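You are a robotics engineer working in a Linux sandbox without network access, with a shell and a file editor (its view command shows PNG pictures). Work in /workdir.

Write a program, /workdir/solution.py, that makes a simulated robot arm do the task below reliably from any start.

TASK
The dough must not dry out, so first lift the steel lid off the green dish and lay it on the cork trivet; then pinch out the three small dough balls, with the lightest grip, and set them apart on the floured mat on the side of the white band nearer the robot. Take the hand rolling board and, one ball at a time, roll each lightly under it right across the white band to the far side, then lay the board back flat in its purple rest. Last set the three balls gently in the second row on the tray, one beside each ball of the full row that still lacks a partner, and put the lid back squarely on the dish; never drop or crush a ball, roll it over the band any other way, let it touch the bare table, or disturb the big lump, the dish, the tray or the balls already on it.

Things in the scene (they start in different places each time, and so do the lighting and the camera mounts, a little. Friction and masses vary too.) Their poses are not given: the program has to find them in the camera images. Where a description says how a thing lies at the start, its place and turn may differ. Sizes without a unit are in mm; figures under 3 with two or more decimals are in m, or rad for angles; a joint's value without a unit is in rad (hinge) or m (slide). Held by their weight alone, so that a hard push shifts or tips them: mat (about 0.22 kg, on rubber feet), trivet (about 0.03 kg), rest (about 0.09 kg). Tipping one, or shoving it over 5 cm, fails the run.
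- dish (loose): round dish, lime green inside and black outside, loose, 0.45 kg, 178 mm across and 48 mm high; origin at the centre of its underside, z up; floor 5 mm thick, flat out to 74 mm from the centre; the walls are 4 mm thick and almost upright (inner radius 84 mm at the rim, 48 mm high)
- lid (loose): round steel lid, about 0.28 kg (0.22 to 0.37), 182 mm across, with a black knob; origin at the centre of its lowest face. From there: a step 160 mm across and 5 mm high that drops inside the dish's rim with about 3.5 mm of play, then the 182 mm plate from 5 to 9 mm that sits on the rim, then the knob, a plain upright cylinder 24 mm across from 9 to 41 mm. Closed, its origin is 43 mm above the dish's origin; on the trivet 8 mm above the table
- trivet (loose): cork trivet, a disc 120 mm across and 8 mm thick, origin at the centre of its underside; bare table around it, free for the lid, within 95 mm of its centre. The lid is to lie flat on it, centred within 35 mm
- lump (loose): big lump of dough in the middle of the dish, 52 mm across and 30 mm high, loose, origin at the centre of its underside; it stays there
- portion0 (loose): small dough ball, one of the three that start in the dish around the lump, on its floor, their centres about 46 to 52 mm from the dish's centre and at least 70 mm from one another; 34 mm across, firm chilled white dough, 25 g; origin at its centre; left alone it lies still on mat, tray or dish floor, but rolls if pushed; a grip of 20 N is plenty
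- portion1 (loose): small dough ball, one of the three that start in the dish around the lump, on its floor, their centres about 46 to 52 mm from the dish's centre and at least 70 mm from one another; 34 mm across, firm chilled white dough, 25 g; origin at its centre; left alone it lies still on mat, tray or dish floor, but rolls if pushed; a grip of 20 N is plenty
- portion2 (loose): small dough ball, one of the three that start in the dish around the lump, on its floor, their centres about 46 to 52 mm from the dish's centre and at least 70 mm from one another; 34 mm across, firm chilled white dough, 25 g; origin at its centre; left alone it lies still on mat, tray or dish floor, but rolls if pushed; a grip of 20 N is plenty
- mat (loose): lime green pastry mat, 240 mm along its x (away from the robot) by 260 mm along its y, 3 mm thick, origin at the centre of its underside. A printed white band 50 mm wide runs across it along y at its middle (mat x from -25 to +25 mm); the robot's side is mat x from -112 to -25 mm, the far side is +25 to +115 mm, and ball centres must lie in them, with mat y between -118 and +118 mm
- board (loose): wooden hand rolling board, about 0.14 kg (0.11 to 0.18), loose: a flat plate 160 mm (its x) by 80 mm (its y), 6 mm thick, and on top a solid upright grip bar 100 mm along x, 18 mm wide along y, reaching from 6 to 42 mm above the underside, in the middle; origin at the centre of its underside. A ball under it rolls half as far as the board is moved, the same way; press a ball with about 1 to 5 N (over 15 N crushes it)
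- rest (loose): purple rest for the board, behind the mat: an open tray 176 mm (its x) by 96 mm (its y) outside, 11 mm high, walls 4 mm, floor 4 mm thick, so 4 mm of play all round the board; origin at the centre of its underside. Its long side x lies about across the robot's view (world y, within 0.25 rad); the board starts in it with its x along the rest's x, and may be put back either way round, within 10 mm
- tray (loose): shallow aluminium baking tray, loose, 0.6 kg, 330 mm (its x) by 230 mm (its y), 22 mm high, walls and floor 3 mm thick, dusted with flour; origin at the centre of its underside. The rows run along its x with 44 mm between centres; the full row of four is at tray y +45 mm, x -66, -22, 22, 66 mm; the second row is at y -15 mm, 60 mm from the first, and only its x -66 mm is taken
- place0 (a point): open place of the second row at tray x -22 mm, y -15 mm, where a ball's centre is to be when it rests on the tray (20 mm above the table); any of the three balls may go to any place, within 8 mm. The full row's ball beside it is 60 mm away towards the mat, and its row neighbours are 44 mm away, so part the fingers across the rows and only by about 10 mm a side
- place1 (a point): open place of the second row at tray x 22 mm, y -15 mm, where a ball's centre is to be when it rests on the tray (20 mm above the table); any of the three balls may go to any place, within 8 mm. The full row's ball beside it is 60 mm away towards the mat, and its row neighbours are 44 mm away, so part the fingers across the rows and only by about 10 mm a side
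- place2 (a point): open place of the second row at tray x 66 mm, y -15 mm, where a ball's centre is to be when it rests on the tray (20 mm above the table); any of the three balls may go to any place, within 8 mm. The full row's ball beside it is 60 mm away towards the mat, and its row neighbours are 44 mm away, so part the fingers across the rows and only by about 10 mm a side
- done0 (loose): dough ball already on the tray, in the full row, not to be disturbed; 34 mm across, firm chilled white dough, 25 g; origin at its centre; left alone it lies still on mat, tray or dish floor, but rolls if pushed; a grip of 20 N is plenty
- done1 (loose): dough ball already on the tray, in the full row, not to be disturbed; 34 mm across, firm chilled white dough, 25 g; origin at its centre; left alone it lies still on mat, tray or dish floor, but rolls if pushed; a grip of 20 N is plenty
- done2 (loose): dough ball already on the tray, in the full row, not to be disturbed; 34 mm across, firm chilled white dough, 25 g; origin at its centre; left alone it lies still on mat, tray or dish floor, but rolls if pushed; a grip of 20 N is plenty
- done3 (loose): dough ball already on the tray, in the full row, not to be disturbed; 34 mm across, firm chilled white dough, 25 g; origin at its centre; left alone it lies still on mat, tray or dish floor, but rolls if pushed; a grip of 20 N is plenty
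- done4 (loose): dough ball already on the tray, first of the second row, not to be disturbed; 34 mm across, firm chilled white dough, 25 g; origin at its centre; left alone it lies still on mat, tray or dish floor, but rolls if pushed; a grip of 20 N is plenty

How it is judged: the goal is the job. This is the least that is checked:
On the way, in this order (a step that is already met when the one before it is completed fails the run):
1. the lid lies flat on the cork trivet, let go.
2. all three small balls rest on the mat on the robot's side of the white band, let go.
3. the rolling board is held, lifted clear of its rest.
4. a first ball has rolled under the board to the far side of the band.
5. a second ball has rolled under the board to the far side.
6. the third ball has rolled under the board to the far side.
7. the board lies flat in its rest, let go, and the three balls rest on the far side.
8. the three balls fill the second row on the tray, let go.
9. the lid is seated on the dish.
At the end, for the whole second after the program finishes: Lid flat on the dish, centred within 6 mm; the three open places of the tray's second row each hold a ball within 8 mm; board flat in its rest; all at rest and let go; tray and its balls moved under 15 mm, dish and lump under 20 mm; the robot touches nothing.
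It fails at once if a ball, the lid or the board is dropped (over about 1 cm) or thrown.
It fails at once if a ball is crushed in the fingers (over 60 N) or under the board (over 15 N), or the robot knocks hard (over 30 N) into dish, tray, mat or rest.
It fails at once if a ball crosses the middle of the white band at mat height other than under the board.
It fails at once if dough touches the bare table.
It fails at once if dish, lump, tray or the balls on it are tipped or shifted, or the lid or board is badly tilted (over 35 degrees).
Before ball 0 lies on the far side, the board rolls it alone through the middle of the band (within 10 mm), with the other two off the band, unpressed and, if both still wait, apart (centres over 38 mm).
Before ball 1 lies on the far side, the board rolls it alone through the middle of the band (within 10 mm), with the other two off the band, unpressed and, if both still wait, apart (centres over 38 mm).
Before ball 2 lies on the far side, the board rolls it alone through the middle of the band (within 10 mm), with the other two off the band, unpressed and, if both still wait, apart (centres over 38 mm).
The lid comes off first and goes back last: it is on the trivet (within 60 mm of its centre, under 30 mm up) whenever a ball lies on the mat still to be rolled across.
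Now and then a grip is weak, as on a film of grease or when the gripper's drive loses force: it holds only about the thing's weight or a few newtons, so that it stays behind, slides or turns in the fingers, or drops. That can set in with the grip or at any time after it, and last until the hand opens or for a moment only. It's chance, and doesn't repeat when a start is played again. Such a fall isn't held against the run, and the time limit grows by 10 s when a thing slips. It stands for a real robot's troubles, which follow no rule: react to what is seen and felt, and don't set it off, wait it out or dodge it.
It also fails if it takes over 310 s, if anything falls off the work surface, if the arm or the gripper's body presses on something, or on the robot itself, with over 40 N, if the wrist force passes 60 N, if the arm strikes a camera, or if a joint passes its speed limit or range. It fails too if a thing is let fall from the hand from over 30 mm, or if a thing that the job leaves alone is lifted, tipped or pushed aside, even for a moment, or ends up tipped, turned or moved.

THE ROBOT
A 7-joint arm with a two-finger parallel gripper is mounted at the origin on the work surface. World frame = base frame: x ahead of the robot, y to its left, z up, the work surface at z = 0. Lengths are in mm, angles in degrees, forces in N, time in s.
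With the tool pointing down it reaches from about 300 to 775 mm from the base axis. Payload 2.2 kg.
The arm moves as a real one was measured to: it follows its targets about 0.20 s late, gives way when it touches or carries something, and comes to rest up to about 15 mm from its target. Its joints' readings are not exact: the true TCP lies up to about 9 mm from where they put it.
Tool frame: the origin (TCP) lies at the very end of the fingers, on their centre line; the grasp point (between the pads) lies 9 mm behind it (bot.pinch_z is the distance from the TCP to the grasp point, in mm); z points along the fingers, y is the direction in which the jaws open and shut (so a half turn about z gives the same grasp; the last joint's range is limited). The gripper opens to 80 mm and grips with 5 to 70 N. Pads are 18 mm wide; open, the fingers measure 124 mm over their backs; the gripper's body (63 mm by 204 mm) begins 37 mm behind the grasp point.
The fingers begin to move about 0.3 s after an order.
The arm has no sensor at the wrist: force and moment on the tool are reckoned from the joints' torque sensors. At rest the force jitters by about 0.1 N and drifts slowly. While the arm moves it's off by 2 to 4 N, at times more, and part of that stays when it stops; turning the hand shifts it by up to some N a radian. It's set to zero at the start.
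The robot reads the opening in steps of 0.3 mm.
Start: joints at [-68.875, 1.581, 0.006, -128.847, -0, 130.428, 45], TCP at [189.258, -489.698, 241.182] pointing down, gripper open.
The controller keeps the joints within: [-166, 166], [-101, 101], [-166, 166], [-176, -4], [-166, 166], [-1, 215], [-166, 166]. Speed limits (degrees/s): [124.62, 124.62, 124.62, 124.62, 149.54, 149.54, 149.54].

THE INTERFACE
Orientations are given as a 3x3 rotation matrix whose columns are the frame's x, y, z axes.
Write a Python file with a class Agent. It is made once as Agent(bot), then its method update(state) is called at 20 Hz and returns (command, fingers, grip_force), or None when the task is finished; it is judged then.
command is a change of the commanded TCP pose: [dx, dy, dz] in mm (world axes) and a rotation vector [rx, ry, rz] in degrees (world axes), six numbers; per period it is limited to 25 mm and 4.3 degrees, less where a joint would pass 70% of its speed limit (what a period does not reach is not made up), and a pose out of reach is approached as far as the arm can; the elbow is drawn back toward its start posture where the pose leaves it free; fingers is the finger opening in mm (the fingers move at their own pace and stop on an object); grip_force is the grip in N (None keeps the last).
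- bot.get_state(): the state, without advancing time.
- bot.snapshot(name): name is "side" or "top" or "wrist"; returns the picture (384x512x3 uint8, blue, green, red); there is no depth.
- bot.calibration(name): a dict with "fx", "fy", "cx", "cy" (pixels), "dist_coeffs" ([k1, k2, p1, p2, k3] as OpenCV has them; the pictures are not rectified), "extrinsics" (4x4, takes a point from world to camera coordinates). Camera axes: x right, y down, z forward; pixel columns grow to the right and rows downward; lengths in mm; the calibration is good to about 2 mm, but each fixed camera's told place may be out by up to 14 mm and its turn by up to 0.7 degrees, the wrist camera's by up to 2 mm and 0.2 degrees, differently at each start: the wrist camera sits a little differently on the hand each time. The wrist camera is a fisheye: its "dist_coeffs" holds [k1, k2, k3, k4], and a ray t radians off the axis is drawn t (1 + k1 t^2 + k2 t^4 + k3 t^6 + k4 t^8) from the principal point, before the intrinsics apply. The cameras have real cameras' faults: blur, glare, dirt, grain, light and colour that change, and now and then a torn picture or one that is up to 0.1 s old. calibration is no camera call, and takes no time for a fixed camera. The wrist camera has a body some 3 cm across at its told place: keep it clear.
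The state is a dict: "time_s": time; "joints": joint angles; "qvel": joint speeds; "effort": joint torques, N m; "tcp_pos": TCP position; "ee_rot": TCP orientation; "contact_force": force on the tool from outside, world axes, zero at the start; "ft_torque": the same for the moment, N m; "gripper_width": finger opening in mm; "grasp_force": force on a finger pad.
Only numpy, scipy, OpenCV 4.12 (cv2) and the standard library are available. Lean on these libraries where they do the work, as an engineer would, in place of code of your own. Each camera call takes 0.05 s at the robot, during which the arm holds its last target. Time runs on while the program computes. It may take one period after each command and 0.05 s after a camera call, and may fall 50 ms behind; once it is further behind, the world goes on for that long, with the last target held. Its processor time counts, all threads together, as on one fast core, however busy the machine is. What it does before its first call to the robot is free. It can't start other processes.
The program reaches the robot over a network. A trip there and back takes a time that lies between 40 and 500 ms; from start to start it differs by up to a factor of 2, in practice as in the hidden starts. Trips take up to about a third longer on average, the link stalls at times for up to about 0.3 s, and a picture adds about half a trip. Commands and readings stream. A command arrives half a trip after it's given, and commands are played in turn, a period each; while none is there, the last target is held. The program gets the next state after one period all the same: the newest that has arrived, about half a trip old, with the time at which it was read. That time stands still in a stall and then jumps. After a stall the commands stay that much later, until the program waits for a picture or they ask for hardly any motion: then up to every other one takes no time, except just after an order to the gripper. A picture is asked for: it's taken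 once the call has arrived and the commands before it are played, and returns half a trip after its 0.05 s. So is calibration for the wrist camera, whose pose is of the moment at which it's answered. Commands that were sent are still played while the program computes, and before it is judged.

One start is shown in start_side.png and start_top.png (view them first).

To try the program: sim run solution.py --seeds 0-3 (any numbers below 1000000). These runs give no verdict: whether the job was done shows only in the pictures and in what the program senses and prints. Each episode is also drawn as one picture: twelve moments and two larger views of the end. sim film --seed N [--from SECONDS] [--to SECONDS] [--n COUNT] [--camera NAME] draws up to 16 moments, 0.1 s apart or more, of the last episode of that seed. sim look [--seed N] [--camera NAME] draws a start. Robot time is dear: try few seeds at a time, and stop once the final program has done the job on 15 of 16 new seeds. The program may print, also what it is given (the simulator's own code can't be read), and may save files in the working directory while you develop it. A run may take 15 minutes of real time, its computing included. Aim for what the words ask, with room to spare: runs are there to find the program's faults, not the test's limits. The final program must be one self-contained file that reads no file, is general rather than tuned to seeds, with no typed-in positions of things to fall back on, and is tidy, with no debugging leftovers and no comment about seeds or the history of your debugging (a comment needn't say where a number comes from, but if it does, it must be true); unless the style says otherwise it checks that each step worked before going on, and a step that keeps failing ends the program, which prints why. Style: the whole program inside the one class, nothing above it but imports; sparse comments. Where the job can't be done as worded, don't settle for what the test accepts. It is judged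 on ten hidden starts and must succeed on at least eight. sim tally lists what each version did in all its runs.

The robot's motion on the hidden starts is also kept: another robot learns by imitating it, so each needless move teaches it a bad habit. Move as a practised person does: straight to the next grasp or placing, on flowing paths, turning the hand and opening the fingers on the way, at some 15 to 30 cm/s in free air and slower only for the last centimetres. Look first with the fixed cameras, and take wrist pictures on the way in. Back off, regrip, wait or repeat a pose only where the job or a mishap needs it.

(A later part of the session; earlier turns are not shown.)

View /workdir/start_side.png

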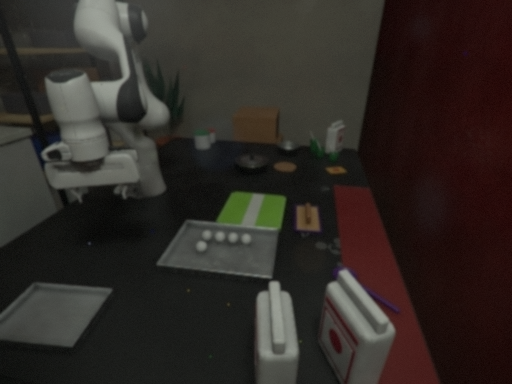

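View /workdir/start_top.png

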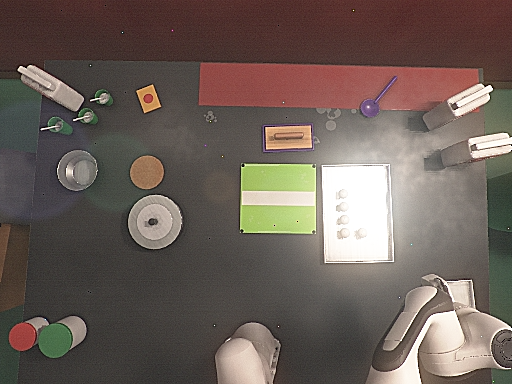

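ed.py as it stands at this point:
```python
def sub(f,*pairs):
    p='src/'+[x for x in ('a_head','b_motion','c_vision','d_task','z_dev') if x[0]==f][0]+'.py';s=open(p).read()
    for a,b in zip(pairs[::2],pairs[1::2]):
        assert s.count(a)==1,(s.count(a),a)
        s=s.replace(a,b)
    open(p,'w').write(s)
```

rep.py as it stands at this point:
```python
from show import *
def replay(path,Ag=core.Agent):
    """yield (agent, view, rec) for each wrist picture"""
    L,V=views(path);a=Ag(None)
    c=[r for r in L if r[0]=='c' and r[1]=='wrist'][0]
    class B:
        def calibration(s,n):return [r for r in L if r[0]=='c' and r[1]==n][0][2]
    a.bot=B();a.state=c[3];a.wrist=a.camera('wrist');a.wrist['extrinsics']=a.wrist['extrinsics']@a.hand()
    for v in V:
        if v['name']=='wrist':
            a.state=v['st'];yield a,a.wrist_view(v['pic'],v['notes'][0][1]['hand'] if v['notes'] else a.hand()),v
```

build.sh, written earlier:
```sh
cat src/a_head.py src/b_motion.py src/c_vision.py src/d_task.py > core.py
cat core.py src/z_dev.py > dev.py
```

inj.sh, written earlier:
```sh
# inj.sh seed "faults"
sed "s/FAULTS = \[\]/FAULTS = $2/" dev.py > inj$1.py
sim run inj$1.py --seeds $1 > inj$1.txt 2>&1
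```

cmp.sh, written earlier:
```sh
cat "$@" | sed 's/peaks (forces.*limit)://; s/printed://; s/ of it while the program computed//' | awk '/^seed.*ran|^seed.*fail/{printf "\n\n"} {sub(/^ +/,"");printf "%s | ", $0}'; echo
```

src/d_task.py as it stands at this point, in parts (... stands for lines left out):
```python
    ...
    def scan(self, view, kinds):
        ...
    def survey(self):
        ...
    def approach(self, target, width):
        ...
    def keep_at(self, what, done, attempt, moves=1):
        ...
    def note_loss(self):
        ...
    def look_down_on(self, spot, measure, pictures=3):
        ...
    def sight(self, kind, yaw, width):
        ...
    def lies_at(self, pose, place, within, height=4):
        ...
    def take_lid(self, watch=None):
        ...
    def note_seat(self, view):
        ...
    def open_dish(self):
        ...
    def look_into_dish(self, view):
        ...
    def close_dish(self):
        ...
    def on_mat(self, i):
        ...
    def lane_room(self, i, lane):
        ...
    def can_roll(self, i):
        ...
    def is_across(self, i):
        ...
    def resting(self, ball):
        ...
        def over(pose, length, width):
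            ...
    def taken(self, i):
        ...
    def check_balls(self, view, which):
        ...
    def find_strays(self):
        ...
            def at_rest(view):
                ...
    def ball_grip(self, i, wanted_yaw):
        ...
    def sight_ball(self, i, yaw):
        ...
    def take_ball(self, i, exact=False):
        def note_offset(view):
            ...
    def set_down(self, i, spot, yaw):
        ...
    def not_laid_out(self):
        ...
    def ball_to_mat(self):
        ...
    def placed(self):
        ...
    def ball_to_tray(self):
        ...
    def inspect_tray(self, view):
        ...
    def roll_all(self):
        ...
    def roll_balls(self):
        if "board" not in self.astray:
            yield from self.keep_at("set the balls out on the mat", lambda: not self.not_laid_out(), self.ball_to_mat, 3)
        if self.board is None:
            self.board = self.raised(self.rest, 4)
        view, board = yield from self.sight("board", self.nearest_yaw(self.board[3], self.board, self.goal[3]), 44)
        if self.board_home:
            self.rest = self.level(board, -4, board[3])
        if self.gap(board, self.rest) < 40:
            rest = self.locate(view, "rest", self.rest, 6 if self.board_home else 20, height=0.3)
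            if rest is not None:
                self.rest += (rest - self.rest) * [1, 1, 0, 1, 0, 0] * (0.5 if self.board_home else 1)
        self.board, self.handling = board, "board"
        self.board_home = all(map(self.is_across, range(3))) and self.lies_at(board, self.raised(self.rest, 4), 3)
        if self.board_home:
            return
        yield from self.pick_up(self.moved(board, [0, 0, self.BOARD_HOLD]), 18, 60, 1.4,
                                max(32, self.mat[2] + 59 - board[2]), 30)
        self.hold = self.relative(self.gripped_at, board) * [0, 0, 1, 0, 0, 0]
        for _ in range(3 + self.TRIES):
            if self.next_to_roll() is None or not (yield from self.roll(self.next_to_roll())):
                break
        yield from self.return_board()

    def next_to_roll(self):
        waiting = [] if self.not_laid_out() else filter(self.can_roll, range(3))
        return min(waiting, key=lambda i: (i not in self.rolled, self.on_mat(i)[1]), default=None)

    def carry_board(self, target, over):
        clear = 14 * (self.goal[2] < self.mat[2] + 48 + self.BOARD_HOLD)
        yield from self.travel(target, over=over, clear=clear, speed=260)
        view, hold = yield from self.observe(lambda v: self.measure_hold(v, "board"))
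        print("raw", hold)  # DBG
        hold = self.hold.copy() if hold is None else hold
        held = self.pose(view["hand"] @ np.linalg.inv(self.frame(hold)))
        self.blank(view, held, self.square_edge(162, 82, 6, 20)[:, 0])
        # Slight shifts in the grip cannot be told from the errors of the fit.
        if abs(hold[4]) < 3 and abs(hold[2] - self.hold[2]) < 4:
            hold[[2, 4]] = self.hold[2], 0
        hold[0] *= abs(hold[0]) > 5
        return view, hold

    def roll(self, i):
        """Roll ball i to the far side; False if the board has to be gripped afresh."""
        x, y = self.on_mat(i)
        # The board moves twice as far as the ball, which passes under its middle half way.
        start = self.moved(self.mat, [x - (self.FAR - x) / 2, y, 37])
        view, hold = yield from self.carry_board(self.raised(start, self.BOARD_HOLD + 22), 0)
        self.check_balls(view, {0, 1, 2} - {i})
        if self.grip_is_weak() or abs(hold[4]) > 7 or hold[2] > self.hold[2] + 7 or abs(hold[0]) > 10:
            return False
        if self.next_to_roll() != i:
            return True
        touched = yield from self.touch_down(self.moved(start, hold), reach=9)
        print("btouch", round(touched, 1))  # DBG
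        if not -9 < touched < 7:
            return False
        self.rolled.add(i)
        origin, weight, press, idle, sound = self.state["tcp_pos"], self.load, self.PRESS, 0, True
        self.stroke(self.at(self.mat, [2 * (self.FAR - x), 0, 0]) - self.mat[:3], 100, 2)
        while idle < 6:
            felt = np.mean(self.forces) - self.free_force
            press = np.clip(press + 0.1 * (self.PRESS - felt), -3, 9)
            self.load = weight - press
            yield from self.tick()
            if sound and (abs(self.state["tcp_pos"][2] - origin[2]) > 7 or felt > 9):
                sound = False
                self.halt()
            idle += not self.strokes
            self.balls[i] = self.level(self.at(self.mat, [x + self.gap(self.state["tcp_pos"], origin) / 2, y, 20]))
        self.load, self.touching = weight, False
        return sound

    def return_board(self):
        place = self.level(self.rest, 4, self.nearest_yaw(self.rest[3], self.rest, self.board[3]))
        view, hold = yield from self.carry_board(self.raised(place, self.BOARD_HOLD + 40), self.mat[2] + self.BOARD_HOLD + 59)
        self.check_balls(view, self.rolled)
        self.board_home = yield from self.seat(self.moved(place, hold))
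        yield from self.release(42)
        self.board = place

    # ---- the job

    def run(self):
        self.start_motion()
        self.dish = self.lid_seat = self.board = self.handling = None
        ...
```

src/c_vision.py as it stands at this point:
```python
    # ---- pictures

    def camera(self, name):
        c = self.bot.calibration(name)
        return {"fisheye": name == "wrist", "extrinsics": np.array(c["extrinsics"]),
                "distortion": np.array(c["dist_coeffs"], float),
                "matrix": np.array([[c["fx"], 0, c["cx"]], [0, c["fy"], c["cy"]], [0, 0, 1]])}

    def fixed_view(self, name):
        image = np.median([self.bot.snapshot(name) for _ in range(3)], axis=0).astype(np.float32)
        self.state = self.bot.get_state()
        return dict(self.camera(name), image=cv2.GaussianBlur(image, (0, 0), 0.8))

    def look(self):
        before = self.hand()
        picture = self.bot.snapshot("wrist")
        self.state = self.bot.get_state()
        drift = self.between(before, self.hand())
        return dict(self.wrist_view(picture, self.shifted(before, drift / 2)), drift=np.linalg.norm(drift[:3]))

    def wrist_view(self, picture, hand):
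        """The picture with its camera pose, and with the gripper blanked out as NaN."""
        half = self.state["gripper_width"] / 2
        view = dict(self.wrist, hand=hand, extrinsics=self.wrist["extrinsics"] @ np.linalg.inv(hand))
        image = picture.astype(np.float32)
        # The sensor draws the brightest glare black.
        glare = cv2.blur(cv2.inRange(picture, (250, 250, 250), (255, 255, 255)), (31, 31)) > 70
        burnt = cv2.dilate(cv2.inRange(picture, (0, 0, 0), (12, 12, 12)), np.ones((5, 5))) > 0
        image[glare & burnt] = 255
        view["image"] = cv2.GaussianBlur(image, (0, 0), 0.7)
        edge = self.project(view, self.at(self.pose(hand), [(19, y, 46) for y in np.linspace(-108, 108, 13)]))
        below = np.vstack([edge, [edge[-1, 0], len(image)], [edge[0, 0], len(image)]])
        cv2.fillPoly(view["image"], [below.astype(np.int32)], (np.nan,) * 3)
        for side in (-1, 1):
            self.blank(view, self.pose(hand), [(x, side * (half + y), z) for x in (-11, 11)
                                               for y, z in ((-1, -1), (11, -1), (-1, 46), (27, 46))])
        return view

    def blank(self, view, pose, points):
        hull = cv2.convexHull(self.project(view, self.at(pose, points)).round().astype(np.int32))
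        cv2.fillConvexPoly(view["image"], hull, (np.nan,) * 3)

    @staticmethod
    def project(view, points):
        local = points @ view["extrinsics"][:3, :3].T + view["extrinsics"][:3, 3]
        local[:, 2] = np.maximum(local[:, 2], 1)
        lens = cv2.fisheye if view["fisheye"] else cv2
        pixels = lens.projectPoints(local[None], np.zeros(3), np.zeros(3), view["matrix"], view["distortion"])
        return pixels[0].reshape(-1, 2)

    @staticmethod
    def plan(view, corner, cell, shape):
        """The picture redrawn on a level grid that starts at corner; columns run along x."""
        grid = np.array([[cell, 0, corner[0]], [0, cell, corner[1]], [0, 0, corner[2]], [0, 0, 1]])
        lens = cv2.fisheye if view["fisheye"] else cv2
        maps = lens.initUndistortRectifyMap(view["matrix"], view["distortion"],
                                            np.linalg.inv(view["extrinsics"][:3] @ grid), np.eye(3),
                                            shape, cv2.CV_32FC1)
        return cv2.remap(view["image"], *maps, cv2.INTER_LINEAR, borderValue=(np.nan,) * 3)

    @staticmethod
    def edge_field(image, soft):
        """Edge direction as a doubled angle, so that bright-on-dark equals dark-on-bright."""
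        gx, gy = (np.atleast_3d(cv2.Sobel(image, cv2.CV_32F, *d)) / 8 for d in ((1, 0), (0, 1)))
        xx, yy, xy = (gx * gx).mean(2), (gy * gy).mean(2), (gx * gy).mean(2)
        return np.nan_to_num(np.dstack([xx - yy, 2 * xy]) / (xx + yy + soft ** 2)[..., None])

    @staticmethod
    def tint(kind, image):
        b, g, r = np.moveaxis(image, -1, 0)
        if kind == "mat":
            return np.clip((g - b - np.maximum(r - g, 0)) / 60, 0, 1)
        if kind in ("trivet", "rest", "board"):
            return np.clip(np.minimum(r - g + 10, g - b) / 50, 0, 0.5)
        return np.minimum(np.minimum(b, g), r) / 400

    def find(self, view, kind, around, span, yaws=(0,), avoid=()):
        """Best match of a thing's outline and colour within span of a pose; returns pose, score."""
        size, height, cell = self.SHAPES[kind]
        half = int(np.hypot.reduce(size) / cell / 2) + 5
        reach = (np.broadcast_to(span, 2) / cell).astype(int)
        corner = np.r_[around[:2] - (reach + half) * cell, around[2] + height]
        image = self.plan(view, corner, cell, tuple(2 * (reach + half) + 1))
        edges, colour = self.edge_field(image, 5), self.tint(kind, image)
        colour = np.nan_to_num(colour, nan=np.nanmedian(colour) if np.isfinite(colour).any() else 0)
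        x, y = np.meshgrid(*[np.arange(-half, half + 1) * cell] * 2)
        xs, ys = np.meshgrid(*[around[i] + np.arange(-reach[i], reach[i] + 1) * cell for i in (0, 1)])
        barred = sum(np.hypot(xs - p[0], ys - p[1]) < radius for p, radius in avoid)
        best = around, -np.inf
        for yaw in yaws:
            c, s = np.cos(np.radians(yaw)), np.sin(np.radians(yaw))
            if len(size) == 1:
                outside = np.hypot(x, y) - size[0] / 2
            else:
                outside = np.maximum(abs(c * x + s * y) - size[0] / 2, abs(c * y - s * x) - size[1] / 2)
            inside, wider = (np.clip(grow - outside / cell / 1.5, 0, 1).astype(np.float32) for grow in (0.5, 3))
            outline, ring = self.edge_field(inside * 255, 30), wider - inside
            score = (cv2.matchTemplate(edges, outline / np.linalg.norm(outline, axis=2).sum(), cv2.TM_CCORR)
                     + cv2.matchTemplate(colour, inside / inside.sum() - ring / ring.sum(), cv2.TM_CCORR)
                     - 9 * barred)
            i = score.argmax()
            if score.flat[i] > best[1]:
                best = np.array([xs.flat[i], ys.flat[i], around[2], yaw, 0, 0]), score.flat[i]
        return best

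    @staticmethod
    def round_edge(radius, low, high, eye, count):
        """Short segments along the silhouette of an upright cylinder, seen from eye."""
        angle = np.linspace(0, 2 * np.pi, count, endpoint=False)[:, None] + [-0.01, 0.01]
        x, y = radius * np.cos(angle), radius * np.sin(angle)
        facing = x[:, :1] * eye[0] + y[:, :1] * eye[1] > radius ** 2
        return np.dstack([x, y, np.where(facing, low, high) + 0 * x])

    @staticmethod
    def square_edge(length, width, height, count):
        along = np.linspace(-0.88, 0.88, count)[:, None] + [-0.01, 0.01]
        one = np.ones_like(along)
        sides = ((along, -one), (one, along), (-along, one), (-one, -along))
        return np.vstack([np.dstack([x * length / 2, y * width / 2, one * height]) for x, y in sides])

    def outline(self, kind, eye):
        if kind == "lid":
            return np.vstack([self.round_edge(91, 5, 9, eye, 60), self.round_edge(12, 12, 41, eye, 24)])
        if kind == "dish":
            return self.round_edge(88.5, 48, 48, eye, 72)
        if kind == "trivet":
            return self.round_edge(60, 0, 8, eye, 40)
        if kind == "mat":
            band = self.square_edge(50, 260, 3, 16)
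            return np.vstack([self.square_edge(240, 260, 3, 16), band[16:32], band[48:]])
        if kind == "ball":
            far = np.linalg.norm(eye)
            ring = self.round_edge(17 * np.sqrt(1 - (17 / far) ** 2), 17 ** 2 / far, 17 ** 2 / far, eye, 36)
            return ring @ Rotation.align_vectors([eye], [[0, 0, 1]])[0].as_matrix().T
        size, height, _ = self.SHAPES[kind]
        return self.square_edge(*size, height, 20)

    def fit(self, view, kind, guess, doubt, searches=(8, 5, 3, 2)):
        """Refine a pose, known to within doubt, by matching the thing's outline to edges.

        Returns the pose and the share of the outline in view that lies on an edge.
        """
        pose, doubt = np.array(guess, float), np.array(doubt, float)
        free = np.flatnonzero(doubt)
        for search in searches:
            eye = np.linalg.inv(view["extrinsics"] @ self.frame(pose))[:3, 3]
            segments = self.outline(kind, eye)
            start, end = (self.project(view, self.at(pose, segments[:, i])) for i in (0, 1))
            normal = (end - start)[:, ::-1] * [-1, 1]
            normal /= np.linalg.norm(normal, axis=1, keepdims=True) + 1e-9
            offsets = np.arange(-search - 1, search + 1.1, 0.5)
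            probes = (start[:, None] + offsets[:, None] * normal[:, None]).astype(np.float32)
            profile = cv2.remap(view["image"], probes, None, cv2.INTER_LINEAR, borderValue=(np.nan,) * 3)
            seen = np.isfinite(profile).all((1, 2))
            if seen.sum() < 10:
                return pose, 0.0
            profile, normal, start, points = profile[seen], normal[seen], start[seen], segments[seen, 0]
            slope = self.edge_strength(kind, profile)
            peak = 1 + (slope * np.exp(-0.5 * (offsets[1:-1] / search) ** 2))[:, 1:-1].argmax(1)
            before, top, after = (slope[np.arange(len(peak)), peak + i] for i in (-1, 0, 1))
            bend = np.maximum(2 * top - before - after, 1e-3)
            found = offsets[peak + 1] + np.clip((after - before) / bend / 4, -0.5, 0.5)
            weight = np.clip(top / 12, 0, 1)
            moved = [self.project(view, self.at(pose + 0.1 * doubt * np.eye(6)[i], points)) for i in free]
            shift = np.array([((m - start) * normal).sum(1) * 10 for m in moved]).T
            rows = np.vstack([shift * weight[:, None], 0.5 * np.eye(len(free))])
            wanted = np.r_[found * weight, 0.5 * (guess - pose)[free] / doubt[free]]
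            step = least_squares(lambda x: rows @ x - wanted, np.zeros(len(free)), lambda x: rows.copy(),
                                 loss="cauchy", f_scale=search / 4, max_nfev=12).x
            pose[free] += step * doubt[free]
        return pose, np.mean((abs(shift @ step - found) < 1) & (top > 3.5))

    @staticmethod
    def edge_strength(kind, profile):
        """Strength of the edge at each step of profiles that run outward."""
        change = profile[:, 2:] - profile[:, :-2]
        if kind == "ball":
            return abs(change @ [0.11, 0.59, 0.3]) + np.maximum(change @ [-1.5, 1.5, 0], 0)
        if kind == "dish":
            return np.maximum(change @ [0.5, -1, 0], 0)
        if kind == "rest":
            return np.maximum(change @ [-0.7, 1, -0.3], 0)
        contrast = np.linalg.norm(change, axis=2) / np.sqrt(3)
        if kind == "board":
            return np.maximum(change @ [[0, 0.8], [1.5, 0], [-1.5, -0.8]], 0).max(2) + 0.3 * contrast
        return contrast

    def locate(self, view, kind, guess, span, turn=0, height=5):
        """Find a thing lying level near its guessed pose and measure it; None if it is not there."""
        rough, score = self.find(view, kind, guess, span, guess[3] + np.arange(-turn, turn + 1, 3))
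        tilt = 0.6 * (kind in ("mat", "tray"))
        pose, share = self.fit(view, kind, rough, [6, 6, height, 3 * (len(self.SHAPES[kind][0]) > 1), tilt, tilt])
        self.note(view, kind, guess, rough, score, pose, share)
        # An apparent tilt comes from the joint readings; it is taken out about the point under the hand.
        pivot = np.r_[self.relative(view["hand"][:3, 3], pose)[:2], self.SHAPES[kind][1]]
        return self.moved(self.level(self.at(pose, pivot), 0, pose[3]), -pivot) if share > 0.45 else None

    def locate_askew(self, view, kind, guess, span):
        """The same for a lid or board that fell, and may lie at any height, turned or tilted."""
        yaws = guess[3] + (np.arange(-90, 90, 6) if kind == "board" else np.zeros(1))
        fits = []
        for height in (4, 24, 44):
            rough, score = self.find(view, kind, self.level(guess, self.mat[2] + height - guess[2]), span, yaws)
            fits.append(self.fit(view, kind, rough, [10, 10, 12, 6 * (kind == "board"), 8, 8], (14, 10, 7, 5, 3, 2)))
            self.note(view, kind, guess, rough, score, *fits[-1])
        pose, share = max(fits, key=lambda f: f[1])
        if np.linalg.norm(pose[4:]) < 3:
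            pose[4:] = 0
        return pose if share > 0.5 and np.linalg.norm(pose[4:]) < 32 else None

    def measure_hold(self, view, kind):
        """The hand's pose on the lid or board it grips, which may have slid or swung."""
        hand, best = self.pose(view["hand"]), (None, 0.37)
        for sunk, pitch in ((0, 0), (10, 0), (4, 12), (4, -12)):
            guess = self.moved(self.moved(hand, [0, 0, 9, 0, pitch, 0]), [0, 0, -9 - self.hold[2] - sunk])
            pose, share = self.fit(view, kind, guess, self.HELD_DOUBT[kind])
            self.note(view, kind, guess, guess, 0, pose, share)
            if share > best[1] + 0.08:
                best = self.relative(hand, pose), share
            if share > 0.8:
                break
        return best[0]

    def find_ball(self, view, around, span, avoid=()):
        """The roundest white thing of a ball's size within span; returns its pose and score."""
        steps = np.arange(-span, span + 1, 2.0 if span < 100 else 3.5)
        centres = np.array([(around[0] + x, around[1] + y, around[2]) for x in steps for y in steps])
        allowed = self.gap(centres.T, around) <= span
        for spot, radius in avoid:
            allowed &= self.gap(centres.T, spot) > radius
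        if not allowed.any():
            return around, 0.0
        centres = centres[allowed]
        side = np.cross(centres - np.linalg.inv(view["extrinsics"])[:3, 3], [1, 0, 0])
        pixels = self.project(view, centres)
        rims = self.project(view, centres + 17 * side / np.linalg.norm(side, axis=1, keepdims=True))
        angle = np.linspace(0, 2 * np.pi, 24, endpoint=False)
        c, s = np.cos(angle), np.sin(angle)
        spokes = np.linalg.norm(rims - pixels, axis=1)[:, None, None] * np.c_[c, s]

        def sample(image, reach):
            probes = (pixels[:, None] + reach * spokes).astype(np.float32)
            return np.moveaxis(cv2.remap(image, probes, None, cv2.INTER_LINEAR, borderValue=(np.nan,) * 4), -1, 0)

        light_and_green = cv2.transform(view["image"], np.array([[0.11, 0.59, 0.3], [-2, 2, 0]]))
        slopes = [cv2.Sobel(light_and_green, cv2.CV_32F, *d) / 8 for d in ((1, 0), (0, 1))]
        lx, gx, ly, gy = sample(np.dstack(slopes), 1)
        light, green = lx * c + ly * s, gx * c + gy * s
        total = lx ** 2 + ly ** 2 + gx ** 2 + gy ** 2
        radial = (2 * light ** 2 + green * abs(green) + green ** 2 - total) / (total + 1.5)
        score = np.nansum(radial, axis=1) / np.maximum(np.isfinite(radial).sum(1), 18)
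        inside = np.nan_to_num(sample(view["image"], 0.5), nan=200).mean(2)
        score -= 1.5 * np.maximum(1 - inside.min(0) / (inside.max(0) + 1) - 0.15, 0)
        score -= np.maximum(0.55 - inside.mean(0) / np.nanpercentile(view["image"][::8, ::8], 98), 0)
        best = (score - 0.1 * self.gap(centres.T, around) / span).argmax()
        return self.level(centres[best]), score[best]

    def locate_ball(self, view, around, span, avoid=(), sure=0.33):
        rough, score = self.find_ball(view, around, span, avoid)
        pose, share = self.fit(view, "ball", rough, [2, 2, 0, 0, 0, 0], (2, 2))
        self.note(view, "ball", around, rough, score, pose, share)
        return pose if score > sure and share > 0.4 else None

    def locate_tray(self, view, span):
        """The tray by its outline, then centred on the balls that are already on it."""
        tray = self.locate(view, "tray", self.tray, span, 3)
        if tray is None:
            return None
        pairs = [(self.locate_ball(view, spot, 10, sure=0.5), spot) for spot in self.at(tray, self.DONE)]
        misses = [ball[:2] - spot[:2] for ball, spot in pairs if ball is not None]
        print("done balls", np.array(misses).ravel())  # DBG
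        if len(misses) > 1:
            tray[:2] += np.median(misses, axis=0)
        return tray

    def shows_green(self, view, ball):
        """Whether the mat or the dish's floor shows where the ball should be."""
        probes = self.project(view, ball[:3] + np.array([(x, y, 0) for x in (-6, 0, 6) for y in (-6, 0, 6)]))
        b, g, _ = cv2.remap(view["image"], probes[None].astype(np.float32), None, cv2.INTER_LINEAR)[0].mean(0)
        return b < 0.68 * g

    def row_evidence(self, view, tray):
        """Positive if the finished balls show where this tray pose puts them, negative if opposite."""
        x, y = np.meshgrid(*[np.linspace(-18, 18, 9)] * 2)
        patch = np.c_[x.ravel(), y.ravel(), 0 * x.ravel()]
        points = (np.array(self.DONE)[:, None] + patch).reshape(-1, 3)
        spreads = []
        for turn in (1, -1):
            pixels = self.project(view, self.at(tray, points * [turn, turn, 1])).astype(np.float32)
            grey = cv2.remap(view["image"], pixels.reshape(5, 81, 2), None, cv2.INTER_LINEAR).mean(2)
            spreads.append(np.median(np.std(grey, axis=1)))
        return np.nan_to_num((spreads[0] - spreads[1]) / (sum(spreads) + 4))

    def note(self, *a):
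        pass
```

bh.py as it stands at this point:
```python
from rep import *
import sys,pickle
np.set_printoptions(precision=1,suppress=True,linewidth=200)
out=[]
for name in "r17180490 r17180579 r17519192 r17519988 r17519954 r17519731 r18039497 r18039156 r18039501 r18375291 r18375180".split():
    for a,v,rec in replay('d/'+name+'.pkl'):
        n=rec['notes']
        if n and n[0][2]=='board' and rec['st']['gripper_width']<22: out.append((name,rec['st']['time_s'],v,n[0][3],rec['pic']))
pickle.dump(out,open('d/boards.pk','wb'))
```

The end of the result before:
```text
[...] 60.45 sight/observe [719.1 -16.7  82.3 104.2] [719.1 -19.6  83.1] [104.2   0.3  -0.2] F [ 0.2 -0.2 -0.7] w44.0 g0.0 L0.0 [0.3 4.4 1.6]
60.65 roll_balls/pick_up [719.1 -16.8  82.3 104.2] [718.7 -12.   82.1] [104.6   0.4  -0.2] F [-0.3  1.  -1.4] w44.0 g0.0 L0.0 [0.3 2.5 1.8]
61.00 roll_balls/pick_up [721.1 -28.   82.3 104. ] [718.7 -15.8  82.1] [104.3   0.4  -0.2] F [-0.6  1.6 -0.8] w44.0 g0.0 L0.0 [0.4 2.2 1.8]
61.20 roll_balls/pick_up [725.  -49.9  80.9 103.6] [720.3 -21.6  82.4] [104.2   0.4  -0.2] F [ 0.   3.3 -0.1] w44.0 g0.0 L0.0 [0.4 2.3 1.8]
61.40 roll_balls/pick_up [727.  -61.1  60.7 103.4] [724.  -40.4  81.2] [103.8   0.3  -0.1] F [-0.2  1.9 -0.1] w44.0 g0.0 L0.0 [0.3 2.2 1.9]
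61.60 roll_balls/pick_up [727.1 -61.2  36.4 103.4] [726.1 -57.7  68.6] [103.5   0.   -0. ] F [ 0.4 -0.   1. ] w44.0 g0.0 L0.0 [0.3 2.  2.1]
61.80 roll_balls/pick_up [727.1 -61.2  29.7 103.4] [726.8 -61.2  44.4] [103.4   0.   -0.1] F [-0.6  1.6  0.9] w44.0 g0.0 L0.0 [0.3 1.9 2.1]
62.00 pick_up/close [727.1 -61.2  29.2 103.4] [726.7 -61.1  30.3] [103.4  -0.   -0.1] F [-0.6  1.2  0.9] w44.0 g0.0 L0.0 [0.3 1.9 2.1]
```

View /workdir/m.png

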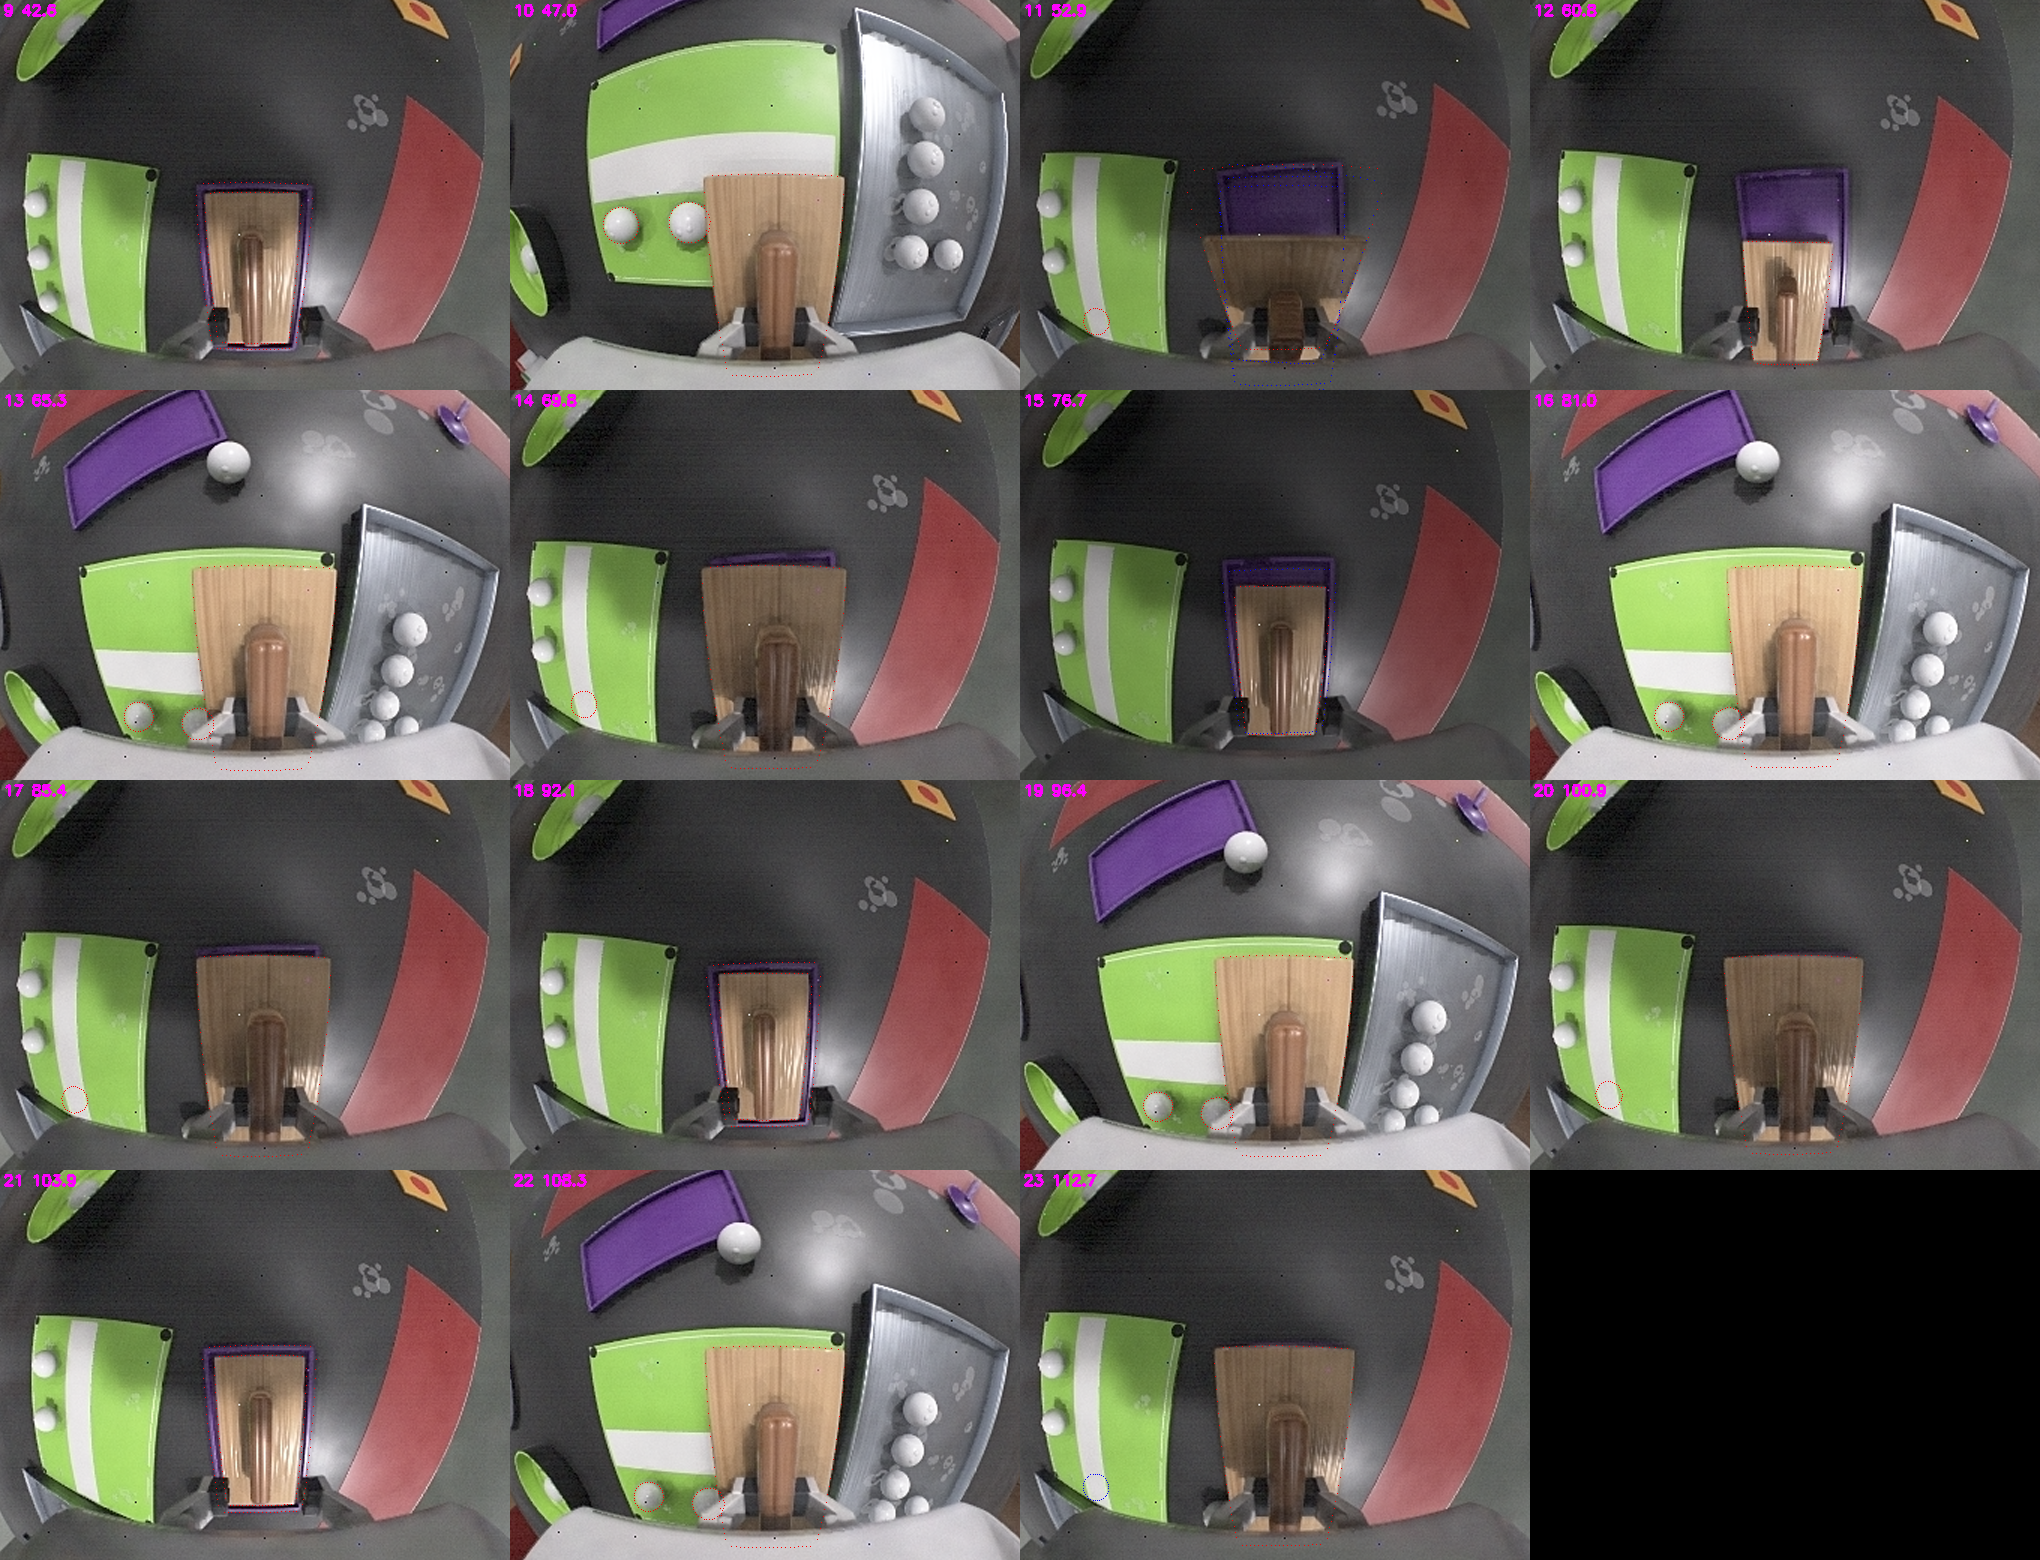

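```bash
cd /workdir && python3 - <<'EOF'
s=open('src/d_task.py').read()
a=s.index('    def roll(self, i)');b=s.index('    def return_board(')
s=s[:a]+'''    def roll(self, i):
        """Roll ball i to the far side; False if the board has to be gripped afresh."""
        x, y = self.on_mat(i)
        # The board moves twice as far as the ball, which passes under its middle half way.
        start = self.moved(self.mat, [x - (self.FAR - x) / 2, y, 37])
        view, hold = yield from self.carry_board(self.raised(start, self.BOARD_HOLD + 22), 0)
        self.check_balls(view, {0, 1, 2} - {i})
        if self.grip_is_weak() or abs(hold[4]) > 7 or hold[2] > self.hold[2] + 7 or abs(hold[0]) > 10:
            print("the board is loose in the fingers")
            return False
        if self.next_to_roll() != i:
            return True
        touched = yield from self.touch_down(self.moved(start, hold), reach=9)
        print("btouch", round(touched, 1))  # DBG
        if -9 < touched < 7 and (yield from self.press_along(i, self.FAR - x)):
            return True
        print("the board lost the ball")
        self.astray.add(i)
        return False

    def press_along(self, i, way):
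        """Draw the board over ball i with a steady light press; False if the two give way."""
        self.rolled.add(i)
        (x, y), origin = self.on_mat(i), self.state["tcp_pos"]
        weight, press, idle, sound = self.load, self.PRESS, 0, True
        self.stroke(self.at(self.mat, [2 * way, 0, 0]) - self.mat[:3], 100, 2)
        while sound and idle < 6:
            felt = np.mean(self.forces) - self.free_force
            press = np.clip(press + 0.1 * (self.PRESS - felt), -3, 9)
            self.load = weight - press
            yield from self.tick()
            idle += not self.strokes
            sound = abs(self.state["tcp_pos"][2] - origin[2]) < 7 and felt < 9 and not self.grip_is_weak()
            self.balls[i] = self.level(self.at(self.mat, [x + self.gap(self.state["tcp_pos"], origin) / 2, y, 20]))
        self.halt()
        self.load, self.touching = weight, False
        return sound

'''+s[b:]
open('src/d_task.py','w').write(s)
s=open('src/c_vision.py').read()
a=s.index('    def measure_hold(');b=s.index('    def find_ball(')
s=s[:a]+'''    def measure_hold(self, view, kind):
        """The hand's pose on the lid or board it grips, which may have slid or swung."""
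        hand, hold, to_beat = self.pose(view["hand"]), None, 0.45
        slips = [(x, 6, pitch) for x in (0, -22, 22) for pitch in (0, 12, -12, 26, -26)]
        for slid, sunk, pitch in [(0, 0, 0)] + slips:
            guess = self.moved(self.moved(hand, [0, 0, 9, 0, pitch, 0]), [slid, 0, -9 - self.hold[2] - sunk])
            pose, share = self.fit(view, kind, guess, self.HELD_DOUBT[kind])
            self.note(view, kind, guess, guess, 0, pose, share)
            if share > to_beat:
                hold, to_beat = self.relative(hand, pose), share + 0.1
            if share > 0.8:
                break
            to_beat = max(to_beat, 0.6)
        return hold

'''+s[b:]
open('src/c_vision.py','w').write(s)
from ed import sub
sub('d','''        if self.gap(board, self.rest) < 40:
''','''        else:
            self.blank(view, board, self.square_edge(160, 80, 6, 20)[:, 0])
        if self.gap(board, self.rest) < 90:
''')
EOF
sh build.sh; cat > mh.py <<'EOF'
from rep import *
import time,pickle
np.set_printoptions(precision=1,suppress=True,linewidth=200)
for a,v,rec in replay('d/r18762939.pkl'):
    n=rec['notes']
    if n and abs(n[0][0]-52.9)<.2:
        a.hold=np.r_[0,0,14.,0,0,0]; a.note=lambda *x:print(a.relative(a.pose(v['hand']),x[5]),round(x[6],2)); t=time.time();print(a.measure_hold(v,'board'),time.time()-t)
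A.hold=np.r_[0,0,14.,0,0,0]
for name,t,v,g,pic in pickle.load(open('d/boards.pk','rb')):
    k=[];A.note=lambda *x:k.append(x[6]);h=A.measure_hold(v,'board')
    if len(k)>1: print(name,t,h,np.round(k,2).tolist())
EOF
python3 mh.py
```

```text
[-6.3  3.1 13.4  1.4  0.5  0. ] 0.24
[-13.6   0.5  17.7  -0.9 -10.8   0.2] 0.43
[  0.9   0.4  17.8  -0.3 -11.9   0.1] 0.19
[-5.8  1.  13.4 -1.2 20.2 -0.4] 0.52
[  7.8   0.5  15.   -1.7 -21.    0.6] 0.15
[-6.   1.1 13.5 -1.2 20.7 -0.4] 0.48
[25.1  0.7 13.3 -0.1 20.2 -0.1] 1.0
[25.1  0.7 13.3 -0.1 20.2 -0.1] 0.11066508293151855
r18039497 49.675 [26.5 -0.1 14.8 -0.7 -2.   0. ] [0.48, 0.48, 0.48, 0.48, 0.53, 0.48, 0.58, 0.53, 0.61, 0.54, 0.56, 0.48, 0.48, 0.48, 0.48, 0.44]
r18039497 55.8417 [-27.3  -0.3  14.9  -0.2  -0.4   0. ] [0.68, 0.68, 0.52, 0.68, 0.67, 0.66, 0.54, 0.69, 0.5, 0.55, 0.53, 0.94]
```

```bash
cd /workdir && cat > e5.py <<'EOF'
from ed import sub
sub('c','def measure_hold(self, view, kind):','def measure_hold(self, view, kind, loose=False):',
'''        slips = [(x, 6, pitch) for x in (0, -22, 22) for pitch in (0, 12, -12, 26, -26)]
''','''        slips = [(x, 6, pitch) for x in ((0, -22, 22) if loose else (0,)) for pitch in (0, 12, -12, 26, -26)]
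''')
sub('d','''        for _ in range(3 + self.TRIES):
            if self.next_to_roll() is None or not (yield from self.roll(self.next_to_roll())):
                break
        yield from self.return_board()
''','''        firm = True
        for _ in range(3 + self.TRIES):
            if firm and self.next_to_roll() is not None:
                firm = yield from self.roll(self.next_to_roll())
        yield from self.return_board(not firm)
''',
'def carry_board(self, target, over):','def carry_board(self, target, over=0.0, loose=False):',
'self.measure_hold(v, "board"))','self.measure_hold(v, "board", loose))',
'self.BOARD_HOLD + 22), 0)','self.BOARD_HOLD + 22))',
'''    def return_board(self):
''','''    def return_board(self, loose):
''',
'''        view, hold = yield from self.carry_board(self.raised(place, self.BOARD_HOLD + 40), self.mat[2] + self.BOARD_HOLD + 59)
''','''        # A board that has swung in the fingers needs more room.
        lift = self.BOARD_HOLD + 30 * loose
        view, hold = yield from self.carry_board(self.raised(place, lift + 40), self.mat[2] + lift + 59, loose)
''')
EOF
python3 e5.py; sh build.sh;  sed -n '/def carry_board/,/def roll(/p' src/d_task.py
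sh inj.sh 14 "[('press_along',85)]" &
sh inj.sh 16 "[('ball_to_tray',16),('close_dish',32)]" &
sh inj.sh 17 "[('ball_to_mat',36),('return_board',425)]" &
wait; sh cmp.sh inj14.txt inj16.txt inj17.txt
```

```text
    def carry_board(self, target, over=0.0, loose=False):
        clear = 14 * (self.goal[2] < self.mat[2] + 48 + self.BOARD_HOLD)
        yield from self.travel(target, over=over, clear=clear, speed=260)
        view, hold = yield from self.observe(lambda v: self.measure_hold(v, "board", loose))
        print("raw", hold)  # DBG
        hold = self.hold.copy() if hold is None else hold
        held = self.pose(view["hand"] @ np.linalg.inv(self.frame(hold)))
        self.blank(view, held, self.square_edge(162, 82, 6, 20)[:, 0])
        # Slight shifts in the grip cannot be told from the errors of the fit.
        if abs(hold[4]) < 3 and abs(hold[2] - self.hold[2]) < 4:
            hold[[2, 4]] = self.hold[2], 0
        hold[0] *= abs(hold[0]) > 5
        return view, hold

    def roll(self, i):


seed 14: ran (115.48 s, 0.73 s) | {'wrist_N': 3.76, 'joint_speed': 0.56} |  | LOG d/r19055388.pkl | [477.9 -42.    0.   -1.9   0.    0. ] [714.8   4.2   0.  105.    0.    0. ] [600. 400.   0.   0.   0.   0.] [ 460.2 -298.2    0.    -3.8    0.     0. ] [400. 270.  43.   0.   0.   0.] 0.64299726 [] | seat seen [-2.   0.5  0.5  0.  -1.2 -0.3] 0.94 | touch 2.5 | touch 0.5 | touch -1.2 | touch -1.2 | raw [-3.4  0.8 17.  -0.3 -1.3  0. ] | btouch 1.8 | INJECT ('press_along', 85) 42.8 [ 387.9 -125.5   56.2] | the board lost the ball | raw [13.5  0.5 16.9  0.4 20.6  0.1] | seat 6.3 | raw [-2.8  0.5 16.6  0.3 -1.3 -0. ] | btouch 1.5 | raw [-2.3  0.9 16.8 -0.  -1.6  0. ] | btouch 1.4 | raw [-2.3  0.9 16.8 -0.  -1.8  0. ] | btouch 1.6 | raw [-2.2  0.6 17.  -0.  -1.1  0. ] | seat -0.3 | done balls [-0.3 -1.6 -0.1 -0.5 -0.1 -0.5  0.5 -4.9] | touch -0.7 | touch -0.6 | touch -1.3 | done balls [ 1.1 -0.3  1.3 -0.8 -0.4 -1.8] | tray [ 24.1 -15.1] | tray [ 67.9 -14.8] | tray [-20.6 -16.2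] | lid [205.5 132.7 -33.6   0.    0.    0. ] | hold [ 2.   1.1 16.   0.   1.5  0.6] | seat 0.5 | lid [-0.6  0.5 -0.3  0.   0.   0. ] | done | seed 14 drawn, picture: /workdir/pics/film_28_14.png | 1 run | 

seed 16: ran (75.13 s, 0.6 s) | {'wrist_N': 5.42, 'joint_speed': 0.53} |  | LOG d/r19055496.pkl | [492.6  -0.9   0.    0.4   0.    0. ] [705.6  18.8   0.   99.    0.    0. ] [576. 372.   0.   0.   0.   0.] [ 515.1 -386.4    0.    -8.4    0.     0. ] [391. 237.  43.   0.   0.   0.] 0.8365711 [] | seat seen [-1.5  0.1  0.6  0.  -1.5 -0.5] 0.82 | touch 1.5 | touch -2.4 | touch -2.0 | touch -2.1 | raw [-3.9 -0.1 14.7  0.1 -1.6 -0. ] | btouch -0.9 | raw [-3.8 -0.1 14.7  0.  -1.6 -0. ] | btouch -1.0 | raw [-3.7 -0.1 14.8 -0.1 -1.1  0. ] | btouch -0.8 | raw [-3.6 -0.2 15.1 -0.1 -0.8  0. ] | seat -0.1 | INJECT ('ball_to_tray', 16) 65.8 [563.1 -70.6  72.4] | lost the grip while trying to fill the second row | stopped: could not see the tray | seed 16 drawn, picture: /workdir/pics/film_29_16.png | 1 run | 

seed 17: ran (97.44 s, 0.81 s) | {'wrist_N': 5.05, 'joint_speed': 0.52} |  | LOG d/r19055018.pkl | [462.8 -27.7   0.   -1.    0.    0. ] [687.7 -49.9   0.   93.    0.    0. ] [548. 408.   0.   0.   0.   0.] [ 453.6 -305.1    0.     2.     0.     0. ] [415. 267.  43.   0.   0.   0.] 0.7102807 [] | seat seen [-2.1  0.1  0.1  0.  -1.2 -0.3] 0.88 | touch 2.7 | INJECT ('ball_to_mat', 36) 15.2 [417.6  28.6  81.7] | lost the grip while trying to set the balls out on the mat | touch -1.5 | touch -2.5 | raw [-2.1 -0.3 16.9  0.1 -1.2 -0. ] | btouch 0.8 | raw [-2.1 -0.3 16.9  0.1 -1.4 -0. ] | btouch 0.3 | raw [-2.3 -0.2 17.   0.4 -2.1 -0. ] | btouch 0.6 | raw [-2.6 -0.3 16.9 -0.2 -1.1  0. ] | INJECT ('return_board', 425) 59.7 [705.5 -68.6  36.9] | seat 0.2 | done balls [ 0.1 -1.5] | touch -0.1 | touch 0.2 | touch -0.2 | done balls [] | tray None | tray [-21.  -14.4] | tray [ 67.1 -13.8] | done balls [] | tray [ 23.3 -14.6] | tray [-20.9 -14.5] | tray [ 67.2 -13.7] | lid [135.5 147.3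 -34.   -0.    0.    0. ] | hold [ 2.3 -0.3 16.5  0.   1.1  0.9] | seat 0.4 | lid [-0.6 -1.9 -0.6 -0.   0.   0. ] | done | seed 17 drawn, picture: /workdir/pics/film_30_17.png | 1 run |
```

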